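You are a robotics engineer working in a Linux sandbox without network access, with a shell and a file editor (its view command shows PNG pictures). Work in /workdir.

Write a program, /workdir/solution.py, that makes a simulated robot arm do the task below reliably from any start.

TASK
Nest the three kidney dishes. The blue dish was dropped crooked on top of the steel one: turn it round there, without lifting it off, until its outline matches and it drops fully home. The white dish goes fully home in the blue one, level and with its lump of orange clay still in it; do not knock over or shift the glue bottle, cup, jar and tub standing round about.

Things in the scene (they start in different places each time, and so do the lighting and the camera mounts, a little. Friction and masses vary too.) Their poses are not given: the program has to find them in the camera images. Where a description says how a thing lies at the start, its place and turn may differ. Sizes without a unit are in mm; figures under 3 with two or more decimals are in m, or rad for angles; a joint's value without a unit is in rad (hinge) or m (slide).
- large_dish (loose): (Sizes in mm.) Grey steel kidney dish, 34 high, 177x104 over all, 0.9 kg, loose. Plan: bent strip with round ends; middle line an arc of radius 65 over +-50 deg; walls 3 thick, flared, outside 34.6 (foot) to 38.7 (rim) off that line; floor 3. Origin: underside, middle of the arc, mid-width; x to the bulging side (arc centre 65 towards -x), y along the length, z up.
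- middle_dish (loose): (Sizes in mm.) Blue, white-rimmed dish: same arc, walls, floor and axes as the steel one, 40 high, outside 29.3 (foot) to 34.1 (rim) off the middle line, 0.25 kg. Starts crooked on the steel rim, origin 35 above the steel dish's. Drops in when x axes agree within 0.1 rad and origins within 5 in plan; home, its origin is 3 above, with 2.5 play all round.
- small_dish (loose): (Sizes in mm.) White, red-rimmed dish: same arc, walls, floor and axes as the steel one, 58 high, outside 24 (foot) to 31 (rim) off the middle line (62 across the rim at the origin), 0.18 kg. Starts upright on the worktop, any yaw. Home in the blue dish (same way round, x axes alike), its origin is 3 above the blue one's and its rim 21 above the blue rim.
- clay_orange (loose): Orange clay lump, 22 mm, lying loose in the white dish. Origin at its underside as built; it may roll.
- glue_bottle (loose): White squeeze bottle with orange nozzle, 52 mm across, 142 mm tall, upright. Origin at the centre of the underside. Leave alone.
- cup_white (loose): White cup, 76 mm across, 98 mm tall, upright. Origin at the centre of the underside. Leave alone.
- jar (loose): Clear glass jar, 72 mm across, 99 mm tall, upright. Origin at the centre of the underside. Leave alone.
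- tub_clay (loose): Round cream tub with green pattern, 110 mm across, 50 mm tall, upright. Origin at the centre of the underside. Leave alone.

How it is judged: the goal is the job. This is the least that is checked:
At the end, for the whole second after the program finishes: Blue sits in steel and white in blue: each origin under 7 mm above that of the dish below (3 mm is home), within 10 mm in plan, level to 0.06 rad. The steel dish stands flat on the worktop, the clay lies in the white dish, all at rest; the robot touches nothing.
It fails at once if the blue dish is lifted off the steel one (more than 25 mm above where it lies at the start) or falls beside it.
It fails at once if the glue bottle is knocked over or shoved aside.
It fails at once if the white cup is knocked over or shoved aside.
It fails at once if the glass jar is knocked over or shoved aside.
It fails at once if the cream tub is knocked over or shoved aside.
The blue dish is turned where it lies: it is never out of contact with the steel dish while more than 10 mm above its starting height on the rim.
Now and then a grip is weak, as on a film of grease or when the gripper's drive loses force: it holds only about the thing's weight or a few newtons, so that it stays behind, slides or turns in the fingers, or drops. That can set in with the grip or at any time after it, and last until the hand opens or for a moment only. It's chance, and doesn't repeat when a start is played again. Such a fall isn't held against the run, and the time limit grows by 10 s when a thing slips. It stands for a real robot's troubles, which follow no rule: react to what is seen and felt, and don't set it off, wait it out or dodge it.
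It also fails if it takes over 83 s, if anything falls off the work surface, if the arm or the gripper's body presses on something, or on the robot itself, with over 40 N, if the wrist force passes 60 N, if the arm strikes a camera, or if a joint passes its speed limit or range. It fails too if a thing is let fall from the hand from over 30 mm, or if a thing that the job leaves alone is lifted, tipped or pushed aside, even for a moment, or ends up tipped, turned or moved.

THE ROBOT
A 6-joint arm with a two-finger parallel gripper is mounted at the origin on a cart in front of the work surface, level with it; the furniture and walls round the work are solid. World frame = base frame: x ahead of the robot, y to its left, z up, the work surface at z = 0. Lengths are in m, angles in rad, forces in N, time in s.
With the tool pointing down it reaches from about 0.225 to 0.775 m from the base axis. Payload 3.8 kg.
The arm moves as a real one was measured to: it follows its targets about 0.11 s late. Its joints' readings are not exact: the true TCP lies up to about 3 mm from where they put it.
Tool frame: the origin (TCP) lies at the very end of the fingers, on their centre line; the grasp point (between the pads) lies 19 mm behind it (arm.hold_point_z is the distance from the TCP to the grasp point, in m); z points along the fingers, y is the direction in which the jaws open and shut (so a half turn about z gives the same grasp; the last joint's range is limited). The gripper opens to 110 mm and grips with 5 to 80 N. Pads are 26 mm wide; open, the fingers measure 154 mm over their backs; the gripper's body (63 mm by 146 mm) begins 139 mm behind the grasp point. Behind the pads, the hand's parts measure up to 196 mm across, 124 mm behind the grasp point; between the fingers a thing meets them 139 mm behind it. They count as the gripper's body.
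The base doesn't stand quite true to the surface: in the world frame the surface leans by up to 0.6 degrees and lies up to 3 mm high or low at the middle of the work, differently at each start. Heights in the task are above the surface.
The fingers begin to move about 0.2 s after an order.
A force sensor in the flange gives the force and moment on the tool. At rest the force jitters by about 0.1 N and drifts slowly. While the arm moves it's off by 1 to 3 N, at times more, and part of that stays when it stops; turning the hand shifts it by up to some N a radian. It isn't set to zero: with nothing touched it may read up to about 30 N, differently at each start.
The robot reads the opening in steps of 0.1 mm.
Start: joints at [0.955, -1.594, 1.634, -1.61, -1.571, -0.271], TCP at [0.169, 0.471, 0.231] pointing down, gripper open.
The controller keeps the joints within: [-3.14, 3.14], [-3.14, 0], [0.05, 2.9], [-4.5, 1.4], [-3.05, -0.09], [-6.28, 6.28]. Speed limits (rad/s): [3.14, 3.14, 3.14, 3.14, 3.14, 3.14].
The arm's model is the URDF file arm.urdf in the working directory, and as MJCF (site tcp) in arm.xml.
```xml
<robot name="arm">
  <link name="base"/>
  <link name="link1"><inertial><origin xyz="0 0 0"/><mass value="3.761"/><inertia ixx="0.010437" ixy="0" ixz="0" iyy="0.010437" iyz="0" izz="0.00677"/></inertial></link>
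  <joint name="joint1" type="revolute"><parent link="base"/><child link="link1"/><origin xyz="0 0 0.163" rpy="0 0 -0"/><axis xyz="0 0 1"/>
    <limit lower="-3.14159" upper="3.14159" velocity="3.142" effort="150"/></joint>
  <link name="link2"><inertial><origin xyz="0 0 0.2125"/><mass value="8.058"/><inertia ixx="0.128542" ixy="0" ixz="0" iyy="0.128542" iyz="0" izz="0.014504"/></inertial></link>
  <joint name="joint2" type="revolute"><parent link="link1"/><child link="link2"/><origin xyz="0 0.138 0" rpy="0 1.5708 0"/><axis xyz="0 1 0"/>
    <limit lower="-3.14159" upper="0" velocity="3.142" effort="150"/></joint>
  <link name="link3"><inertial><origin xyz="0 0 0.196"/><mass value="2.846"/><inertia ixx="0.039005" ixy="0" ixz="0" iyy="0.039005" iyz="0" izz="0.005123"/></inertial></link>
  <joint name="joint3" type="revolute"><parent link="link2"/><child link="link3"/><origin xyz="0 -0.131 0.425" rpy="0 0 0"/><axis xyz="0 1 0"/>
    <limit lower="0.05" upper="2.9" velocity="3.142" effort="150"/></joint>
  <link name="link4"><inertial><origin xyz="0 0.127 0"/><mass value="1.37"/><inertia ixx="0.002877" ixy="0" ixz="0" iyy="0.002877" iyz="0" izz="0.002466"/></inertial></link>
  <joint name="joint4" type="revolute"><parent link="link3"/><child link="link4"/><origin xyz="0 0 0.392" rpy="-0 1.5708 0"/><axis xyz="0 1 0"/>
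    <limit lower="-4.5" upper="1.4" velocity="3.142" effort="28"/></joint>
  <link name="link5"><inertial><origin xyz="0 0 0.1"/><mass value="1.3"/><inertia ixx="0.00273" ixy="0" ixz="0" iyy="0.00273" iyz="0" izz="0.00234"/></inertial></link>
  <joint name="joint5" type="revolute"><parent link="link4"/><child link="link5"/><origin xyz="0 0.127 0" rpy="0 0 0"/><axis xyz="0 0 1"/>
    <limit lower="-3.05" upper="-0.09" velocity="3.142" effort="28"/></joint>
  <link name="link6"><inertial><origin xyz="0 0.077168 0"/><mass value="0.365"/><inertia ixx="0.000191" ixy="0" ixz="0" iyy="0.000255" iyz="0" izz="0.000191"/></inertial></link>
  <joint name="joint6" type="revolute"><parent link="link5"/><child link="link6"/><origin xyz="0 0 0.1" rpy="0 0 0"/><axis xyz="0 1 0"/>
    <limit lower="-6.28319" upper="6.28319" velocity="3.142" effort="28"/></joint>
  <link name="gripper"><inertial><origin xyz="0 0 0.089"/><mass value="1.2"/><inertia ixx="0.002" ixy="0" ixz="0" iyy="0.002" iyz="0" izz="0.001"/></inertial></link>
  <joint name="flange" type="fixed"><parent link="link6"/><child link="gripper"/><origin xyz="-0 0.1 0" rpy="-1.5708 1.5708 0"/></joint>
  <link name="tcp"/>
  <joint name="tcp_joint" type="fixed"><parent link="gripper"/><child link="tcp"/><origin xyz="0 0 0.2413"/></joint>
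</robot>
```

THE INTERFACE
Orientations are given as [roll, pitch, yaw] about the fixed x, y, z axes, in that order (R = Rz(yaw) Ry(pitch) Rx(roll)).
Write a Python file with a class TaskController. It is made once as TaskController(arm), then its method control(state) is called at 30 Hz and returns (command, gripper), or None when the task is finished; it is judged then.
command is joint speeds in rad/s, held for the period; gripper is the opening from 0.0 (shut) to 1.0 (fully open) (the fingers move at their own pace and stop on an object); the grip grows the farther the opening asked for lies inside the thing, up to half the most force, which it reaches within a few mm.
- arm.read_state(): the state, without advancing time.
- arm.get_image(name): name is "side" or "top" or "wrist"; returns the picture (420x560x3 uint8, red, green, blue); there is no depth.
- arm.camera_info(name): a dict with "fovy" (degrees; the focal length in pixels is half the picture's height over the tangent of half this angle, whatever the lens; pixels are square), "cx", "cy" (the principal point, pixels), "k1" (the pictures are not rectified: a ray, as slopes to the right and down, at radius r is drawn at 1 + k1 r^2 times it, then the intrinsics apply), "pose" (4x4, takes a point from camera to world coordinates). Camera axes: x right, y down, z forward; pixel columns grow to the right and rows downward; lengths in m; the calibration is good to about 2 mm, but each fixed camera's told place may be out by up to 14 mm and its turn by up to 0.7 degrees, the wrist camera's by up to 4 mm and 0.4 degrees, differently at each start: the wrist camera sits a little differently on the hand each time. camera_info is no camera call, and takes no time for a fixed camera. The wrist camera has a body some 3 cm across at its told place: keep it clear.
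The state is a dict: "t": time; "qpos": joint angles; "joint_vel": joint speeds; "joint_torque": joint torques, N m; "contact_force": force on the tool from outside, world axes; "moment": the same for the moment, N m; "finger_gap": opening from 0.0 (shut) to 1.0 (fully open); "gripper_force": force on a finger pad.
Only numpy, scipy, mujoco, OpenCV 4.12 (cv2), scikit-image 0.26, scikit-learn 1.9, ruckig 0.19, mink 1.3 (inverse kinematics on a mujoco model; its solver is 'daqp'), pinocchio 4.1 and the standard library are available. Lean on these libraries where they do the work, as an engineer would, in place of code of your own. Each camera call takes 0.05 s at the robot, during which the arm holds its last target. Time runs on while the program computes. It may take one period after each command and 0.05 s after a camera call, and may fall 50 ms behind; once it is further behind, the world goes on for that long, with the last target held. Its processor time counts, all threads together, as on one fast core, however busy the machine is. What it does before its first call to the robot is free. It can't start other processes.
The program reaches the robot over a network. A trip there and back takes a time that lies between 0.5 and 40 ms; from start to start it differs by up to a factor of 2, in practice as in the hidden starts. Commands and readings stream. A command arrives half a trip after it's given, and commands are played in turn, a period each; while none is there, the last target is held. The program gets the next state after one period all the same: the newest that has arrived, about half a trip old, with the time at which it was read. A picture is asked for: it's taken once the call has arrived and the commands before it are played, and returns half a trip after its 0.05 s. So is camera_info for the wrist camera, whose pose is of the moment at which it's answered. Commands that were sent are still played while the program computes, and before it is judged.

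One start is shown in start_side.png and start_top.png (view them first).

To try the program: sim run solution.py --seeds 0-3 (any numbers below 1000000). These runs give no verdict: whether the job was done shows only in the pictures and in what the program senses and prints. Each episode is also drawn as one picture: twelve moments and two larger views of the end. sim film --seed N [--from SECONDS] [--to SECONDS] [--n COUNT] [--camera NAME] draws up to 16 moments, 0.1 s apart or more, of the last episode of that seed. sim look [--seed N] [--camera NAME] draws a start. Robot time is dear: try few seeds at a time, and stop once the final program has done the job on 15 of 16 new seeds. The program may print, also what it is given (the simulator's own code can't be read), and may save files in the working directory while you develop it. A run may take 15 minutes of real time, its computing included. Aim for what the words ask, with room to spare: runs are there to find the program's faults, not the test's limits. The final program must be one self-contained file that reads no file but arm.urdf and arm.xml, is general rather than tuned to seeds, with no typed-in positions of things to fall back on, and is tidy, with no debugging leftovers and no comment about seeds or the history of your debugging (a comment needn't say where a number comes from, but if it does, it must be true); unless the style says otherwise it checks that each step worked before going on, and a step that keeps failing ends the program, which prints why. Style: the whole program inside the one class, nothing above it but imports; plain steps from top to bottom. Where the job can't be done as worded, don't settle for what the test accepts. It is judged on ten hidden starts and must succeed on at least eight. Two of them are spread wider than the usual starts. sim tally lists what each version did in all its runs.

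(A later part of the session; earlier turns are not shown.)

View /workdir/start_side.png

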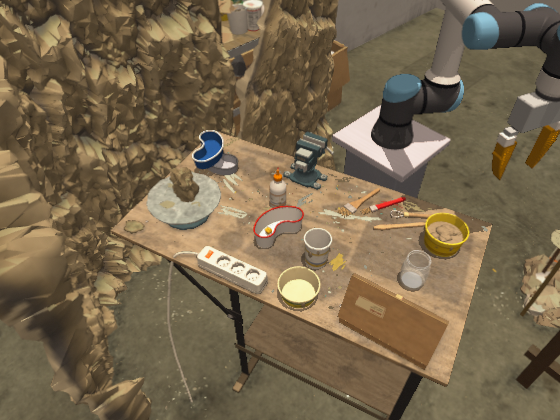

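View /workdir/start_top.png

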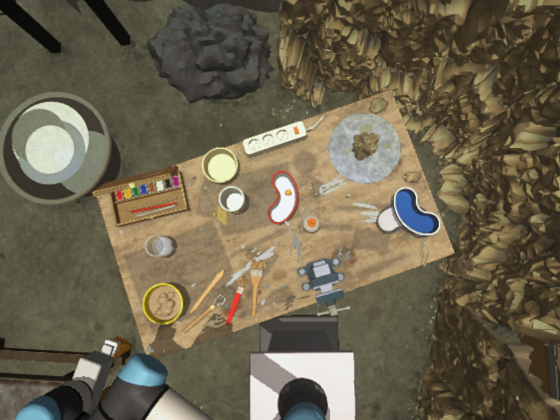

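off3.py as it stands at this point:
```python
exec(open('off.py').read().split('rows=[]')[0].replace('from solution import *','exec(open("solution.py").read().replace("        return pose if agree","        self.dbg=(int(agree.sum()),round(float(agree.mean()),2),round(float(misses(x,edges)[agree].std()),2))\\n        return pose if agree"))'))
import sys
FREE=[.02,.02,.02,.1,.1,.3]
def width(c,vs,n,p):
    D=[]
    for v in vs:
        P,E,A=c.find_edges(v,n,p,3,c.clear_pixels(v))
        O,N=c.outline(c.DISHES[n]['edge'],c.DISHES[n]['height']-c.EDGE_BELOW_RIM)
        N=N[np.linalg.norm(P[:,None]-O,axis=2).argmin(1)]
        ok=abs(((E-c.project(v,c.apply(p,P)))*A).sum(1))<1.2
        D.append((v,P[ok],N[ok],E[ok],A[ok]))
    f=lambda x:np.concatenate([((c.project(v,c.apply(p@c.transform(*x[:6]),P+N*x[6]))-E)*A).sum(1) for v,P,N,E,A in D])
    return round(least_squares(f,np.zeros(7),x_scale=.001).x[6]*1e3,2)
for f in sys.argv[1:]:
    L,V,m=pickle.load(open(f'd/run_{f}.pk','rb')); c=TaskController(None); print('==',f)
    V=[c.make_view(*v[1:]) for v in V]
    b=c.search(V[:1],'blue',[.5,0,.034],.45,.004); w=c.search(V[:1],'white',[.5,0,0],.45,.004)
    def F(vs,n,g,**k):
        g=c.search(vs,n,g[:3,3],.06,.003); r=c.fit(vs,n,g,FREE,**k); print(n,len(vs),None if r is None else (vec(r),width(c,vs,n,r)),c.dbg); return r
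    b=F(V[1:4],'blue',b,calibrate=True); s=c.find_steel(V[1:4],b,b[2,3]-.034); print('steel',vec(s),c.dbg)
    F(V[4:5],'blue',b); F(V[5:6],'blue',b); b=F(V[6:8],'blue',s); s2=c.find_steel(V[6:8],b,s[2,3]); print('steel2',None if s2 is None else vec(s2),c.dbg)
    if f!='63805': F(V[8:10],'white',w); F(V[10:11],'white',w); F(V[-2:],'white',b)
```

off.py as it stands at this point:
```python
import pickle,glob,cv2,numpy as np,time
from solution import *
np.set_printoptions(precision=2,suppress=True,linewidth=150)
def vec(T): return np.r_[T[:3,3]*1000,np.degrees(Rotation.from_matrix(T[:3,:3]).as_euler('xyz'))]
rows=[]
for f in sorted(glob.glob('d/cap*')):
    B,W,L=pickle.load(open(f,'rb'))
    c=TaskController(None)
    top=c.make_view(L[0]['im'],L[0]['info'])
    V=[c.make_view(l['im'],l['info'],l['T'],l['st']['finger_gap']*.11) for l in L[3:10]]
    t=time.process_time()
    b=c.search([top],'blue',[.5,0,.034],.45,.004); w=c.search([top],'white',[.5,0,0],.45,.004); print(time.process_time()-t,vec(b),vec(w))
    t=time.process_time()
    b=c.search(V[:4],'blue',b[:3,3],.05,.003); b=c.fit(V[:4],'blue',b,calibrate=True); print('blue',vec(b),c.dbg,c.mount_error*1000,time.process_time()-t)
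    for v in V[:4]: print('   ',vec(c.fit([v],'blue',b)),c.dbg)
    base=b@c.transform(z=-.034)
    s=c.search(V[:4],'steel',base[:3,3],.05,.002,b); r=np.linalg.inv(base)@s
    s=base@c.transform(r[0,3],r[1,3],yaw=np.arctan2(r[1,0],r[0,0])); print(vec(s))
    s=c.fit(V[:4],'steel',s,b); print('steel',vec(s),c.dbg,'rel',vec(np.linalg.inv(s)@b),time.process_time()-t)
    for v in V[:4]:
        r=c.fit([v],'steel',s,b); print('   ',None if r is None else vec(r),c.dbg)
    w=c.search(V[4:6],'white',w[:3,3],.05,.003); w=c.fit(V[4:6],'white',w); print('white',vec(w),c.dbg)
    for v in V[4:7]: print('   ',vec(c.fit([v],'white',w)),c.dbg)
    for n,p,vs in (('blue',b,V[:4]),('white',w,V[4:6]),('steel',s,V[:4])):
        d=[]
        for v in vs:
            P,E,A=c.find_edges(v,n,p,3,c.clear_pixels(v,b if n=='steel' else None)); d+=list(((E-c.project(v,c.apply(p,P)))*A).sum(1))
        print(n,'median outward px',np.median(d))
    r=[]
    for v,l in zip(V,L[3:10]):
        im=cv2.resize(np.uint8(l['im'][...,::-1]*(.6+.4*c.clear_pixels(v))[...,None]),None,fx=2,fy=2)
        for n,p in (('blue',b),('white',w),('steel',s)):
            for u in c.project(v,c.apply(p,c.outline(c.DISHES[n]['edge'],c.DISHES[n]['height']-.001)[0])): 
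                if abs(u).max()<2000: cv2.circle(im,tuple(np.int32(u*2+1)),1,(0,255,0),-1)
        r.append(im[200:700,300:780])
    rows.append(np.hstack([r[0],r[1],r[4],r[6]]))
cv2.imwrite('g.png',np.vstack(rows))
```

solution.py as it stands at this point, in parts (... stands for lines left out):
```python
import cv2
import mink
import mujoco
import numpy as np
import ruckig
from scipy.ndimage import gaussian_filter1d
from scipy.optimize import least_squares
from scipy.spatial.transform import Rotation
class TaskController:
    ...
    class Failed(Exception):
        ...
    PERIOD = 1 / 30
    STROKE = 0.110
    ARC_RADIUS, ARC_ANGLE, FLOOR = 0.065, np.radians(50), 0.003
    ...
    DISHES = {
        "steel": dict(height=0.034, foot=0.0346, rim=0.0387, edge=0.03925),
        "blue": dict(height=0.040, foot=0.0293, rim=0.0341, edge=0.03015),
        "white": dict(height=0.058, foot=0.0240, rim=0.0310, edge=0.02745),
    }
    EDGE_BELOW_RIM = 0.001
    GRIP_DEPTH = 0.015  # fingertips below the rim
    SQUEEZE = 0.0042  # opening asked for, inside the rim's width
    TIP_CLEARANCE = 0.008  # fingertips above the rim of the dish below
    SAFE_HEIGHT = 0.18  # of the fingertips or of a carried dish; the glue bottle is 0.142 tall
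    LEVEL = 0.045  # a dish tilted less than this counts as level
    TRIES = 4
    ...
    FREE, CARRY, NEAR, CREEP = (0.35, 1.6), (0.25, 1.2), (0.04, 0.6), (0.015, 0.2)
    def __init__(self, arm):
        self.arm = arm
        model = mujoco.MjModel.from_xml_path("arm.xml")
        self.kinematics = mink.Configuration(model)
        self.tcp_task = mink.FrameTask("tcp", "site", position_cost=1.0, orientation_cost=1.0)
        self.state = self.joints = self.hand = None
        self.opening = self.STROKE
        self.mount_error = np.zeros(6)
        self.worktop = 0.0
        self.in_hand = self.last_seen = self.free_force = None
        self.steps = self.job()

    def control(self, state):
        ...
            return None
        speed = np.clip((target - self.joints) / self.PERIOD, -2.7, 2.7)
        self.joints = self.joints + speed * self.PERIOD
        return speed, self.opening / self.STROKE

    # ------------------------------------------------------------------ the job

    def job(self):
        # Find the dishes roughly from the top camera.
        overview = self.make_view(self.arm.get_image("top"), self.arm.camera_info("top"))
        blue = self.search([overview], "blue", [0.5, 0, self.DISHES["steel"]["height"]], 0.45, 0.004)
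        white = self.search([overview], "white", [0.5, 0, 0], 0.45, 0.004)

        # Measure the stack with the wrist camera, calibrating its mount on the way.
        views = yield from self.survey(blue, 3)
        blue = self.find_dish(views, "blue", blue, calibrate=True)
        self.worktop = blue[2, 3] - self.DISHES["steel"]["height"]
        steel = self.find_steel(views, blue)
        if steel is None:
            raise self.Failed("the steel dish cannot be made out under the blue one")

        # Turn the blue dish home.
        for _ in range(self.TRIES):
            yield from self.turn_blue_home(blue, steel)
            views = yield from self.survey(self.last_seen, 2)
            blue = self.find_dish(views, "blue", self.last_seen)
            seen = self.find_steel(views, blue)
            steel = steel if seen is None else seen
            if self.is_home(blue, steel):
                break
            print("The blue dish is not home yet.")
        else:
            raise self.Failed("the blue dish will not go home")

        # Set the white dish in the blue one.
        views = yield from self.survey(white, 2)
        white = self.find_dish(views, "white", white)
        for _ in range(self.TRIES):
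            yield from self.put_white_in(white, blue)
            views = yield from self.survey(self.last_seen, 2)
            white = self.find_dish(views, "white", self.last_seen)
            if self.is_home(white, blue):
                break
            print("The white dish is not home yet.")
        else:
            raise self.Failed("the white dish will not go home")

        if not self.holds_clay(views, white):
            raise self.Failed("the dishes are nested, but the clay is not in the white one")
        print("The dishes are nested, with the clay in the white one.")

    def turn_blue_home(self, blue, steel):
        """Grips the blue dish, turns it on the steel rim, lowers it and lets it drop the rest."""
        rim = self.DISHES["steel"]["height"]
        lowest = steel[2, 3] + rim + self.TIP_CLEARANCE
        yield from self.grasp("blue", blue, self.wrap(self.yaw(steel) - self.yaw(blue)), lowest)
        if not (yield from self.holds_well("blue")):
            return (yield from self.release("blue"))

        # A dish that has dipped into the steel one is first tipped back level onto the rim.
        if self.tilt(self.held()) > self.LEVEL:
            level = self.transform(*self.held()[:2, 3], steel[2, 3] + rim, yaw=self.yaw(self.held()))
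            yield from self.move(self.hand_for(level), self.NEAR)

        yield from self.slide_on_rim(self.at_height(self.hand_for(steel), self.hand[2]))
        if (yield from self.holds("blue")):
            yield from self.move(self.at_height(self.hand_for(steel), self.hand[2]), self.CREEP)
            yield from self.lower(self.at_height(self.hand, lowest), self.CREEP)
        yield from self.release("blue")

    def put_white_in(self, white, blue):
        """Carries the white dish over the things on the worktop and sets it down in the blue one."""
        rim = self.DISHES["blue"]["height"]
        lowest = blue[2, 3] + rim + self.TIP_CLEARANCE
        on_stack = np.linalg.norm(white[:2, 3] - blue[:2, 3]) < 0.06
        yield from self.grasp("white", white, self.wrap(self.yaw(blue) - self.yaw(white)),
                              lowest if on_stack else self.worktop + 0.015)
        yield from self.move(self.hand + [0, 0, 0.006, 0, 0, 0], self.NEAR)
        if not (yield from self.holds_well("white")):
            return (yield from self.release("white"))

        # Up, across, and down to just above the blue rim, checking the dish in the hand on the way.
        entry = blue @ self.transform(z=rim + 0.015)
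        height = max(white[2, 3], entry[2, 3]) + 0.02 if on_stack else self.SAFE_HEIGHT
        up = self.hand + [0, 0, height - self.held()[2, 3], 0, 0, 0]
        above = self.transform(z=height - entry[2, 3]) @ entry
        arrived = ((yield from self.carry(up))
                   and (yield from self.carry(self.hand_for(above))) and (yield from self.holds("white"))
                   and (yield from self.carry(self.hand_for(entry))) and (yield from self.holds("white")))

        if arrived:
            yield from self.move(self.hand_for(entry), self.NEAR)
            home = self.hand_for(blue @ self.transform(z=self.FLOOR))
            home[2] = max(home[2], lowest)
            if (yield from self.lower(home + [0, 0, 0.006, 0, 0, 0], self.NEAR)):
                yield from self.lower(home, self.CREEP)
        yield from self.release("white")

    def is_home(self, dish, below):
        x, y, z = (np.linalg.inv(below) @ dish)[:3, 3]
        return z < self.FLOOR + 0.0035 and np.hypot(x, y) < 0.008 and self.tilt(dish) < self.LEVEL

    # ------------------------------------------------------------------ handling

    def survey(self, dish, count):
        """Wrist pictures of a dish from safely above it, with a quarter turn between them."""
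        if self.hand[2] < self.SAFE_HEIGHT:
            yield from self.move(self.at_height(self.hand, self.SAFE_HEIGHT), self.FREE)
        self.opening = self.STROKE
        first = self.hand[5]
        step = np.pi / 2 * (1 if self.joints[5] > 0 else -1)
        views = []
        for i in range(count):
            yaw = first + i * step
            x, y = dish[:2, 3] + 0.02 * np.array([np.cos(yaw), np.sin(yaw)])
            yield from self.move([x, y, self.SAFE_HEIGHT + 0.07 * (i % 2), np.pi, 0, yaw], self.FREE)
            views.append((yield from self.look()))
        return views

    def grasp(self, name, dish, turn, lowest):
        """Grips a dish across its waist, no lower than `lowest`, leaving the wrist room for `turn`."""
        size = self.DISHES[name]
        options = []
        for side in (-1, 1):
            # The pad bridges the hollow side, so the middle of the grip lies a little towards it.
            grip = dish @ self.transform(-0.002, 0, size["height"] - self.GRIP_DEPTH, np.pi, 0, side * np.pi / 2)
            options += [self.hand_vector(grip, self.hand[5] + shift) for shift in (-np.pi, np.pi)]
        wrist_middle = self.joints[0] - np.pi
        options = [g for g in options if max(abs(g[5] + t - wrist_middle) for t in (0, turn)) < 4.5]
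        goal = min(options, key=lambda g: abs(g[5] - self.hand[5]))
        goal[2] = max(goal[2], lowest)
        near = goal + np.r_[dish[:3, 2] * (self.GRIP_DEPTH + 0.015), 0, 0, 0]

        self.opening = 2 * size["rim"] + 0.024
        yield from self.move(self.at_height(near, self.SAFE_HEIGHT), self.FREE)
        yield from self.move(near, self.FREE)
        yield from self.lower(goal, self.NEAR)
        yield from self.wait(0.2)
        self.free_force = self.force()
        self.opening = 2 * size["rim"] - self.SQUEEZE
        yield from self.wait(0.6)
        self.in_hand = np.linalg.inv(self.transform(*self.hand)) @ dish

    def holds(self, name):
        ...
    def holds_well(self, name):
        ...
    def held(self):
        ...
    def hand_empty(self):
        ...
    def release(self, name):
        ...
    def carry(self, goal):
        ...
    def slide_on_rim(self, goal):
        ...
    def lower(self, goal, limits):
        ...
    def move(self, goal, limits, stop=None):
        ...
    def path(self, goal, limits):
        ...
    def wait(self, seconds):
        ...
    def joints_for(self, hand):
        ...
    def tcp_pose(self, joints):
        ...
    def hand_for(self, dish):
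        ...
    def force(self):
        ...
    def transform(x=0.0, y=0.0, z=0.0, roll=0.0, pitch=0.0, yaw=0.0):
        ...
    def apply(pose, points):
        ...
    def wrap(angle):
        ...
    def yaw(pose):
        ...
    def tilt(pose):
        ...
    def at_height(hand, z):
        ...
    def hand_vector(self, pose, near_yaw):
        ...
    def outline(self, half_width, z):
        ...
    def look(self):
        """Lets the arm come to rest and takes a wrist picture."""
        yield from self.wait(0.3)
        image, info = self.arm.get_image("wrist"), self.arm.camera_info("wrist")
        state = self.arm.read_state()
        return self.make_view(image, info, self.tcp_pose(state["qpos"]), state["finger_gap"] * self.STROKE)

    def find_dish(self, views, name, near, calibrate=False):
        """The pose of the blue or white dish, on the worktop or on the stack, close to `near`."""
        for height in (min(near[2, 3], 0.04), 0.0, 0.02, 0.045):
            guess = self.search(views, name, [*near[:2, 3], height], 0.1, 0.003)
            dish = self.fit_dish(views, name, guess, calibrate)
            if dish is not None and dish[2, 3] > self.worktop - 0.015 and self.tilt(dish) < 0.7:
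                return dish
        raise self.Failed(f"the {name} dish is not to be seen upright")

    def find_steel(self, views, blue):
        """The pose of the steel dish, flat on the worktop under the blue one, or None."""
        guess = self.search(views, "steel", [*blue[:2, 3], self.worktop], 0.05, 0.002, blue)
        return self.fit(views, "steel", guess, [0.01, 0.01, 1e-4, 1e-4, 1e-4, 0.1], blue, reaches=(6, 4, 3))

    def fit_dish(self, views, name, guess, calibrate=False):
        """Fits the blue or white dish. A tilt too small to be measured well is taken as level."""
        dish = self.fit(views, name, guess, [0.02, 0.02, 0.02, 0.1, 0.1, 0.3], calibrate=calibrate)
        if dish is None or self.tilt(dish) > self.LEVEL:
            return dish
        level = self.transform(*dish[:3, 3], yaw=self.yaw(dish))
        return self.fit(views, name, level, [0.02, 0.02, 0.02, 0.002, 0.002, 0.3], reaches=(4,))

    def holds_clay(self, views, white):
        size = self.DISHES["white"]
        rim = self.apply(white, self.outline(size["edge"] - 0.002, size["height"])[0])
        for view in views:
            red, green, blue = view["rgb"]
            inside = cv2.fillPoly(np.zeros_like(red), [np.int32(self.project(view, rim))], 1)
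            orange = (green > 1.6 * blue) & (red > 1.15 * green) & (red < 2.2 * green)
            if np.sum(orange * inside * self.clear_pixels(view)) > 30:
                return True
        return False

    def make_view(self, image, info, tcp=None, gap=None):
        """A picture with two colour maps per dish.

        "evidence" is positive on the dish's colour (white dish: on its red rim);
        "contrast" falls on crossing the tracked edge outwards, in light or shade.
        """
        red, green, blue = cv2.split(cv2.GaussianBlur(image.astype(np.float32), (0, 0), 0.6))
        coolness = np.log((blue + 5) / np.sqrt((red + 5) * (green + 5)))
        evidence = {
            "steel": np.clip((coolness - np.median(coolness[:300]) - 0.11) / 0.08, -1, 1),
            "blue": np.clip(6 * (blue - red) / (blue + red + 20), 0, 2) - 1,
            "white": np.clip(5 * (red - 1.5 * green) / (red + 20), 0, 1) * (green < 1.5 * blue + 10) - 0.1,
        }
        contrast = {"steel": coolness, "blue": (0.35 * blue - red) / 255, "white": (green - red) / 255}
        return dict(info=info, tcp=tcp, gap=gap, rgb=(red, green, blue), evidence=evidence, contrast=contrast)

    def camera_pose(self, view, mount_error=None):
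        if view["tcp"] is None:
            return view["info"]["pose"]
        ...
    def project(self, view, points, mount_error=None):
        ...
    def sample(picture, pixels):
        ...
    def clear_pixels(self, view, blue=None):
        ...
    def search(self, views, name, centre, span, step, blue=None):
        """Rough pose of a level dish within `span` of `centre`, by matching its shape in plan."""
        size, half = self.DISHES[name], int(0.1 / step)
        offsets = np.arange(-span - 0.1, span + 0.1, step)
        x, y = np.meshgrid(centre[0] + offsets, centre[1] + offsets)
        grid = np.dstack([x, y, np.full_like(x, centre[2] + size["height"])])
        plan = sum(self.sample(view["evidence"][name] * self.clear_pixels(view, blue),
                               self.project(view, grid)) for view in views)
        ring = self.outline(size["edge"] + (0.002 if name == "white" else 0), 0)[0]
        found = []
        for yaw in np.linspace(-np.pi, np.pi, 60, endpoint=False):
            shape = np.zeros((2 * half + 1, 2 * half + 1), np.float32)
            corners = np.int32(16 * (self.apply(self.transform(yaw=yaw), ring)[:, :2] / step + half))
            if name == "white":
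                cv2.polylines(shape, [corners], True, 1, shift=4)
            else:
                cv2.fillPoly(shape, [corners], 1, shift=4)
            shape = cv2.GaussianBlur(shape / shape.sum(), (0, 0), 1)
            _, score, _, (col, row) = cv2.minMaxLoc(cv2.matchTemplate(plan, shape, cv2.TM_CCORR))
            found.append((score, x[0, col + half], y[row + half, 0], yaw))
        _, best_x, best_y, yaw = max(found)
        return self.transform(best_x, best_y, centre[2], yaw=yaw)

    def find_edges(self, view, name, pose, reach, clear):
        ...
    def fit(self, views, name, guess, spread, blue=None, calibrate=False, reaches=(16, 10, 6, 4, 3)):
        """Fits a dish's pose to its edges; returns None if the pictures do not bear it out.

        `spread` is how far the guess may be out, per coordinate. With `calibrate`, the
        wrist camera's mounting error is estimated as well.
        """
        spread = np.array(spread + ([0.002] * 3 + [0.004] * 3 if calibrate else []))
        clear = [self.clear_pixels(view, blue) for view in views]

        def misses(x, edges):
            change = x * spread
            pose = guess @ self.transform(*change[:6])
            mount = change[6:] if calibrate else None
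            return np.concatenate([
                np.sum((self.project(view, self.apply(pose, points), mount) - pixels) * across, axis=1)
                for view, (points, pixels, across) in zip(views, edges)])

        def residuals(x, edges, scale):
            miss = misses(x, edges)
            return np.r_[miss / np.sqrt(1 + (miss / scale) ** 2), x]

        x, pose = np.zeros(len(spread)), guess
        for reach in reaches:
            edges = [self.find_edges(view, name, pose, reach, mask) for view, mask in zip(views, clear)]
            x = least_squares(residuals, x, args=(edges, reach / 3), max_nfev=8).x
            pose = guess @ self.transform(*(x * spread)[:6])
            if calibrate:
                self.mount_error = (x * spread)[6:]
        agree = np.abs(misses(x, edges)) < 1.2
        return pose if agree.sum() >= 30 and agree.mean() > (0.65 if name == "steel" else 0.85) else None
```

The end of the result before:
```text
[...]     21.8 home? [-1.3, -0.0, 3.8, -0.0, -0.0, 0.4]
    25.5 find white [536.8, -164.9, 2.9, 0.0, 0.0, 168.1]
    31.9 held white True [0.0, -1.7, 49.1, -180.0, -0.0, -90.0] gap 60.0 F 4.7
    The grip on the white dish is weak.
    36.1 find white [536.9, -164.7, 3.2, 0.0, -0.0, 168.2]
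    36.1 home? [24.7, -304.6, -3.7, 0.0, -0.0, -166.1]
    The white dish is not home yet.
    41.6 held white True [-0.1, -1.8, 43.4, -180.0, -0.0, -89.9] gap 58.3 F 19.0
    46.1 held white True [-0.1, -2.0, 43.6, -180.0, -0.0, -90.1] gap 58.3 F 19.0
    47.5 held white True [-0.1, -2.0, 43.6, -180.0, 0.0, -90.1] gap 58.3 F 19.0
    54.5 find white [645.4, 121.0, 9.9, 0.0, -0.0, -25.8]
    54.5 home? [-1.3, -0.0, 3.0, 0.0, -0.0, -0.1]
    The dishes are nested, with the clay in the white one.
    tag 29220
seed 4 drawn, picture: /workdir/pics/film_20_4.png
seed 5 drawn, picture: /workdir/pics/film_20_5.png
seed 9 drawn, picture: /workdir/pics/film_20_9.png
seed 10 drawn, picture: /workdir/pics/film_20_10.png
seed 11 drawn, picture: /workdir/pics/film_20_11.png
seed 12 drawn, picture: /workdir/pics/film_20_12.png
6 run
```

```bash
cd /workdir; cat > off4.py <<'E'
exec(open('off3.py').read().split('for f in sys')[0])
rows=[]
for f in sys.argv[1:]:
    L,V0,m=pickle.load(open(f'd/run_{f}.pk','rb')); c=TaskController(None); print('==',f)
    V=[c.make_view(*v[1:]) for v in V0[:4]]
    b=c.search(V[:1],'blue',[.5,0,.034],.45,.004); print(vec(b))
    g=c.search(V[1:],'blue',b[:3,3],.1,.003); b=c.fit(V[1:],'blue',g,FREE,calibrate=True); print(vec(g),None if b is None else vec(b),c.dbg,c.mount_error*1e3)
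    if b is None: b=g
    g=c.search(V[1:],'steel',[*b[:2,3],b[2,3]-.034],.05,.002,b); s=c.fit(V[1:],'steel',g,[.01,.01,.004,1e-4,1e-4,.1],b,reaches=(6,4,3)); print(vec(g),None if s is None else vec(s),c.dbg)
    if s is None: s=g
    r=[]
    for v,l in zip(V[1:],V0[1:]):
        im=cv2.resize(l[1][...,::-1],None,fx=2,fy=2)
        for n,p in (('blue',b),('steel',s)):
            for u in c.project(v,c.apply(p,c.outline(c.DISHES[n]['edge'],c.DISHES[n]['height']-.001)[0])): cv2.circle(im,tuple(np.int32(u*2+1)),1,(0,255,0),-1)
        r.append(im[130:630,300:780])
    r.append(cv2.cvtColor(cv2.resize(np.uint8(V[1]['evidence']['steel']*127+127),None,fx=2,fy=2),8)[130:630,300:780])
    rows.append(np.hstack(r))
cv2.imwrite('g.png',np.vstack(rows))
E
python off4.py 63805 83132 58425
```

View /workdir/g.png

```text
== 63805
[ 474. -186.   34.    0.    0.   42.]
[ 487. -200.   34.    0.    0.   42.] [ 486.7  -198.37   34.45    0.37    0.22   40.41] (346, 1.0, 0.17) [-2.07  2.34  0.6   1.79  0.84  0.66]
[ 484.7  -192.37    0.45    0.      0.     96.  ] None (109, 0.58, 0.25)
== 83132
[ 554. -214.   34.    0.    0.  -54.]
[ 534. -225.   34.    0.    0.  -60.] None (223, 0.63, 0.23) [-2.94  1.55  0.41 -2.19 -2.69  0.04]
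[ 536. -217.    0.    0.    0. -156.] [ 536.12 -218.38   -0.39    0.     -0.   -153.34] (189, 0.95, 0.26)
== 58425
[478. 118.  34.   0.   0. -42.]
[494. 119.  34.   0.   0. -42.] [499.43 117.99  29.71   4.46  -5.94 -43.16] (360, 1.0, 0.13) [-2.79 -0.88 -0.27  2.78 -4.4  -0.36]
[497.43 123.99  -4.29   0.     0.    96.  ] [497.12 122.9   -6.04  -0.     0.    96.57] (162, 1.0, 0.21)
```

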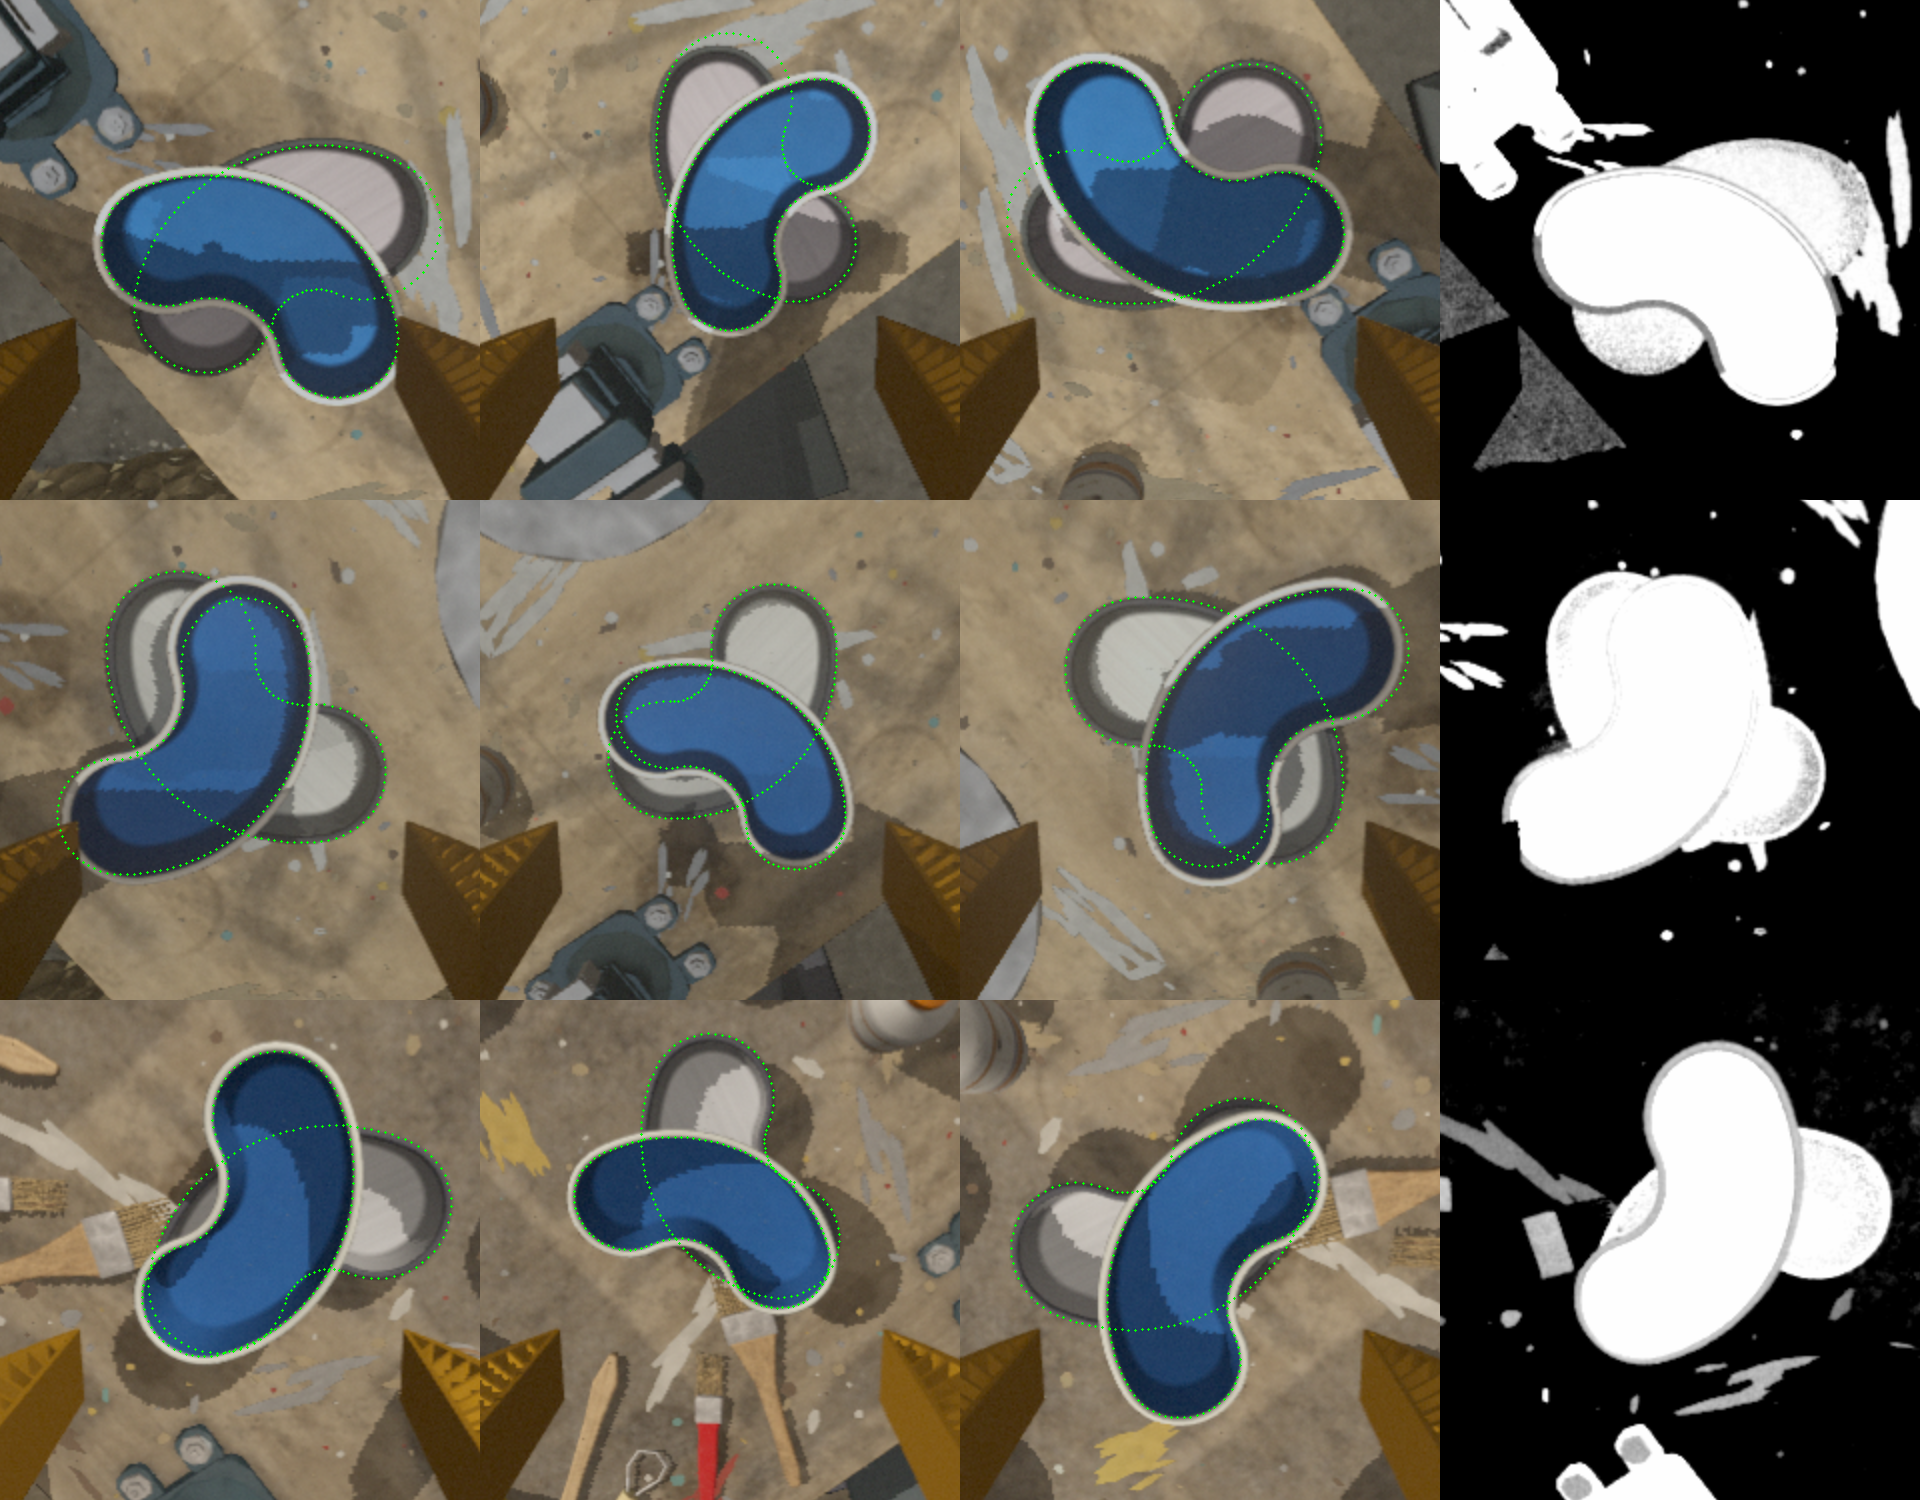

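```bash
cd /workdir; python - <<'E'
s=open('solution.py').read()
s=s.replace('"blue": np.clip(6 * (blue - red) / (blue + red + 20), 0, 2) - 1,','"blue": np.clip((coolness - 0.1) / 0.3, -1, 1),')
s=s.replace('''        contrast = {"steel": coolness, "blue": (0.35 * blue - red) / 255, "white": (green - red) / 255}
''','''        contrast = {
            "steel": coolness - 0.2 * np.log(green + 5),
            "blue": (0.35 * blue - red) / 255,
            "white": (green - red) / 255,
        }
''')
s=s.replace('''        _, best_x, best_y, yaw = max(found)
        return self.transform(best_x, best_y, centre[2], yaw=yaw)
''','''        return [self.transform(x, y, centre[2], yaw=yaw) for _, x, y, yaw in sorted(found, reverse=True)]
''').replace('"""Rough pose of a level dish within `span` of `centre`, by matching its shape in plan."""','"""Rough poses of a level dish within `span` of `centre`, best first, by matching its shape in plan."""')
s=s.replace('''        return pose if agree.sum() >= 30 and agree.mean() > (0.65 if name == "steel" else 0.85) else None''','''        return pose, agree.sum() / max(agree.size, 50)''')
s=s.replace("returns None if the pictures do not bear it out.","returns it and the share of the outline that agrees.")
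a=s.index("    def find_dish("); b=s.index("    def holds_clay(")
s=s[:a]+'''    def find_dish(self, views, name, near, calibrate=False):
        """The pose of the blue or white dish on the worktop or on the stack, close to `near`, or None."""
        for height in (min(near[2, 3], 0.04), 0.0, 0.025):
            for guess in self.search(views, name, [*near[:2, 3], height], 0.1, 0.003)[:2]:
                dish = self.fit_dish(views, name, guess, calibrate)
                if dish is not None and dish[2, 3] > -0.02 and self.tilt(dish) < 0.7:
                    return dish
        return None

    def find_steel(self, views, blue, height, height_spread):
        """The pose of the steel dish, flat on the worktop under the blue one, or None."""
        guesses = self.search(views, "steel", [*blue[:2, 3], height], 0.05, 0.002, blue)[:5]
        spread = [0.01, 0.01, height_spread, 1e-4, 1e-4, 0.1]
        fits = [self.fit(views, "steel", guess, spread, blue, reaches=(8, 5, 3)) for guess in guesses]
        steel, agreement = max(fits, key=lambda fit: fit[1])
        return steel if agreement > 0.7 else None

    def fit_dish(self, views, name, guess, calibrate=False):
        """The blue or white dish's pose, or None. A tilt too small to be measured well is taken as level."""
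        dish, agreement = self.fit(views, name, guess, [0.02, 0.02, 0.02, 0.1, 0.1, 0.3], calibrate=calibrate)
        if agreement < 0.85:
            return None
        if self.tilt(dish) > self.LEVEL:
            return dish
        level = self.transform(*dish[:3, 3], yaw=self.yaw(dish))
        return self.fit(views, name, level, [0.02, 0.02, 0.02, 0.002, 0.002, 0.3], reaches=(4,))[0]

'''+s[b:]
a=s.index("    def job("); b=s.index("    def turn_blue_home(")
s=s[:a]+'''    def job(self):
        # Find the dishes roughly from the top camera.
        overview = self.make_view(self.arm.get_image("top"), self.arm.camera_info("top"))
        rim = self.DISHES["steel"]["height"]
        blue = self.search([overview], "blue", [0.5, 0, rim], 0.45, 0.004)[0]
        white = self.search([overview], "white", [0.5, 0, 0], 0.45, 0.004)[0]

        # Measure the stack with the wrist camera, calibrating its mount on the way.
        for _ in range(self.TRIES):
            blue, views = yield from self.measure("blue", blue, 3, calibrate=True)
            steel = self.find_steel(views, blue, blue[2, 3] - rim, 0.001 + 0.05 * self.tilt(blue))
            if steel is not None:
                break
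        else:
            raise self.Failed("the steel dish cannot be made out under the blue one")

        # Turn the blue dish home.
        for _ in range(self.TRIES):
            yield from self.turn_blue_home(blue, steel)
            blue, views = yield from self.measure("blue", self.released)
            seen = self.find_steel(views, blue, steel[2, 3], 1e-4)
            steel = steel if seen is None else seen
            if self.is_home(blue, steel):
                break
            print("The blue dish is not home yet.")
        else:
            raise self.Failed("the blue dish will not go home")

        # Set the white dish in the blue one.
        white, views = yield from self.measure("white", white)
        for _ in range(self.TRIES):
            yield from self.put_white_in(white, blue)
            white, views = yield from self.measure("white", self.released)
            if self.is_home(white, blue):
                break
            print("The white dish is not home yet.")
        else:
            raise self.Failed("the white dish will not go home")

        if not self.holds_clay(views, white):
            raise self.Failed("the dishes are nested, but the clay is not in the white one")
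        print("The dishes are nested, with the clay in the white one.")

'''+s[b:]
a=s.index("    def survey("); b=s.index("    def grasp(")
s=s[:a]+'''    def measure(self, name, near, count=2, calibrate=False):
        """Measures a dish from safely above, a quarter turn between pictures; returns its pose and the views."""
        if self.hand[2] < self.SAFE_HEIGHT:
            yield from self.move(self.at_height(self.hand, self.SAFE_HEIGHT), self.FREE)
        self.opening = self.STROKE
        for attempt in range(self.TRIES):
            step = np.pi / 2 * (1 if self.joints[5] > 0 else -1)
            yaws = self.hand[5] + step * (np.arange(count) + attempt / self.TRIES)
            views = []
            for i, yaw in enumerate(yaws):
                x, y = near[:2, 3] + 0.02 * np.array([np.cos(yaw), np.sin(yaw)])
                yield from self.move([x, y, self.SAFE_HEIGHT + 0.07 * (i % 2), np.pi, 0, yaw], self.FREE)
                views.append((yield from self.look()))
            dish = self.find_dish(views, name, near, calibrate)
            if dish is not None:
                return dish, views
        raise self.Failed(f"the {name} dish is not to be seen upright")

'''+s[b:]
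s=s.replace("last_seen","released").replace("        self.worktop = 0.0\n","").replace("else self.worktop + 0.015","else blue[2, 3] + 0.015")
open('solution.py','w').write(s)
E
cat > off5.py <<'E'
exec(open('off.py').read().split('rows=[]')[0].replace('from solution import *','exec(open("solution.py").read().replace("        return pose, agree","        self.dbg.append((int(agree.sum()),round(float(agree.mean()),2)))\\n        return pose, agree"))'))
import sys
v=lambda T:None if T is None else vec(T).round(1)
for f in sorted(glob.glob('d/run_*')):
    L,V0,m=pickle.load(open(f,'rb')); c=TaskController(None); c.dbg=[]
    if '50530' in f: continue
    V=[c.make_view(*x[1:]) for x in V0[:8]]
    b=c.search(V[:1],'blue',[.5,0,.034],.45,.004)[0]; t=time.process_time()
    b=c.find_dish(V[1:4],'blue',b,True); d=c.dbg; c.dbg=[]
    s=c.find_steel(V[1:4],b,b[2,3]-.034,.001+.05*c.tilt(b)); print(f,v(b),d,'\n   ',v(s),c.dbg,round(time.process_time()-t,1))
    if len(V)>7:
        c.dbg=[]; b=c.find_dish(V[6:8],'blue',s); s=c.find_steel(V[6:8],b,s[2,3],1e-4); print('   ',v(s),c.dbg,v(b)[2])
E
OMP_NUM_THREADS=1 python off5.py
```

```bash
cd /workdir; mkdir -p top; for s in $(seq 100 147); do p=$(sim look --seed $s --camera top | cut -d' ' -f2); cp $p top/$s.png; done; python - <<'E'
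import cv2,numpy as np
from solution import *
c=TaskController(None)
info={'fovy': 50.75, 'cx': 280.8, 'cy': 212.2, 'k1': -0.0122, 'pose': np.array([[-0.003 , -0.9942,  0.1078,  0.4556],[-1.    ,  0.0035,  0.004 ,  0.0501],[-0.0043, -0.1078, -0.9942,  1.3668],[0,0,0,1]])}
o=[]
for s in range(100,148):
    im=cv2.imread(f'top/{s}.png'); v=c.make_view(im[...,::-1],info)
    for n,z in (('blue',.034),('white',0)):
        p=c.search([v],n,[.5,0,z],.45,.004)[0]
        for u in c.project(v,c.apply(p,c.outline(.036,c.DISHES[n]['height'])[0][::4])): cv2.circle(im,tuple(np.int32(u+.5)),1,(0,255,0),-1)
    o.append(cv2.putText(im[120:290,140:460].copy(),str(s),(2,14),0,.5,(0,255,255),2))
cv2.imwrite('g.png',np.vstack([np.hstack(o[i:i+6]) for i in range(0,48,6)]))
E
```

View /workdir/g.png

```text
d/run_1683.pk [ 518.4 -303.3   27.6   -0.    -0.   167.9] [(360, 1.0), (360, 1.0)] 
    [ 518.9 -305.3   -6.9    0.    -0.     5. ] [(181, 1.0), (181, 1.0), (181, 1.0), (181, 1.0), (116, 0.68)] 0.5
    None [(240, 1.0), (240, 1.0), (18, 0.16), (22, 0.21), (22, 0.17), (23, 0.19), (19, 0.16)] -3.0
d/run_18977.pk [ 528.1 -225.9   33.1   -0.    -0.   152.5] [(360, 1.0), (360, 1.0)] 
    [ 533.2 -218.1   -1.8    0.    -0.    35.4] [(179, 0.99), (179, 0.99), (179, 0.99), (178, 0.99), (181, 0.99)] 0.7
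    [ 533.1 -218.    -1.8    0.    -0.    35.5] [(240, 1.0), (240, 1.0), (126, 1.0), (120, 1.0), (122, 1.0), (130, 1.0), (118, 1.0)] 2.4
d/run_29220.pk [ 636.1  129.2   37.1    0.    -0.  -156.5] [(352, 1.0), (352, 1.0)] 
    [648.2 120.3   3.2  -0.    0.  -25.5] [(165, 1.0), (166, 1.0), (166, 1.0), (168, 1.0), (165, 1.0)] 0.4
    [648.  119.9   3.2  -0.    0.  -26.1] [(240, 1.0), (240, 1.0), (112, 0.99), (119, 0.99), (118, 0.99), (114, 0.99), (112, 0.99)] 6.9
d/run_38362.pk [579.7 116.2  32.7   0.    0.  -82.5] [(358, 0.99), (357, 0.99)] 
    [ 569.8  117.2   -1.9   -0.     0.  -160.3] [(184, 0.99), (184, 0.99), (184, 0.99), (116, 0.6), (117, 0.61)] 0.4
    [ 569.9  117.3   -1.9    0.     0.  -160.5] [(240, 1.0), (240, 1.0), (120, 1.0), (116, 1.0), (124, 1.0), (114, 1.0), (124, 1.0)] 2.3
d/run_58425.pk [499.4 118.   29.7   4.5  -5.9 -43.2] [(360, 1.0)] 
    [497.1 122.8  -5.8   0.    0.   96.5] [(163, 1.0), (163, 1.0), (163, 1.0), (164, 1.0), (163, 1.0)] 0.4
    [497.  122.8  -5.8   0.   -0.   96.7] [(240, 1.0), (240, 1.0), (117, 0.99), (118, 0.99), (116, 0.99), (115, 0.99), (117, 0.99)] -2.0
d/run_63805.pk [ 486.9 -198.3   34.6    0.    -0.    40.5] [(346, 1.0), (346, 1.0)] 
    [ 479.  -189.5   -0.9   -0.    -0.   102. ] [(134, 0.71), (134, 0.71), (64, 0.35), (133, 0.71), (51, 0.28)] 0.5
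d/run_6453.pk [527.7  52.7  32.9   0.    0.   50.1] [(360, 1.0), (360, 1.0)] 
    [ 524.    57.1   -1.8   -0.    -0.  -149.2] [(187, 0.99), (187, 0.99), (187, 0.99), (107, 0.68), (187, 0.99)] 0.4
    [ 524.1   57.1   -1.8   -0.    -0.  -149.1] [(240, 1.0), (240, 1.0), (129, 1.0), (115, 1.0), (132, 1.0), (117, 1.0), (127, 1.0)] 2.2
d/run_67456.pk [606.8  59.1  38.6  -0.   -0.  -97.6] [(357, 1.0), (358, 1.0)] 
    [ 597.5   46.3    3.4   -0.     0.  -151.4] [(190, 1.0), (190, 1.0), (190, 1.0), (190, 1.0), (94, 0.55)] 0.5
    [ 597.5   46.7    3.4   -0.     0.  -151.7] [(240, 1.0), (240, 1.0), (119, 0.99), (122, 1.0), (114, 0.99), (122, 0.99), (116, 1.0)] 7.3
d/run_80833.pk [543.8 230.   33.6   0.   -0.   21.5] [(357, 1.0), (358, 1.0)] 
    [ 538.7  227.2   -0.6   -0.    -0.  -141.4] [(173, 1.0), (173, 1.0), (173, 1.0), (174, 1.0), (97, 0.61)] 0.7
    [ 538.8  226.8   -0.6   -0.     0.  -140.8] [(240, 1.0), (240, 1.0), (114, 1.0), (126, 1.0), (115, 0.99), (120, 0.99), (123, 0.99)] 2.6
d/run_83132.pk [ 539.6 -221.8   36.3   -0.    -0.   -53.4] [(352, 1.0), (349, 1.0)] 
    [ 536.1 -218.5    0.4    0.    -0.  -153.3] [(193, 0.99), (193, 0.99), (193, 0.99), (111, 0.5), (193, 0.99)] 0.7
d/run_90307.pk [506.6 186.1  33.9   0.   -0.  179.8] [(360, 1.0), (360, 1.0)] 
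    [503.8 195.   -0.9   0.   -0.   80.5] [(171, 0.9), (171, 0.9), (171, 0.9), (172, 0.91), (102, 0.5)] 0.7
    [503.8 194.9  -0.9   0.   -0.   80.7] [(240, 1.0), (240, 1.0), (110, 0.96), (129, 0.92), (97, 0.69), (109, 0.99), (79, 0.53)] 3.4
```

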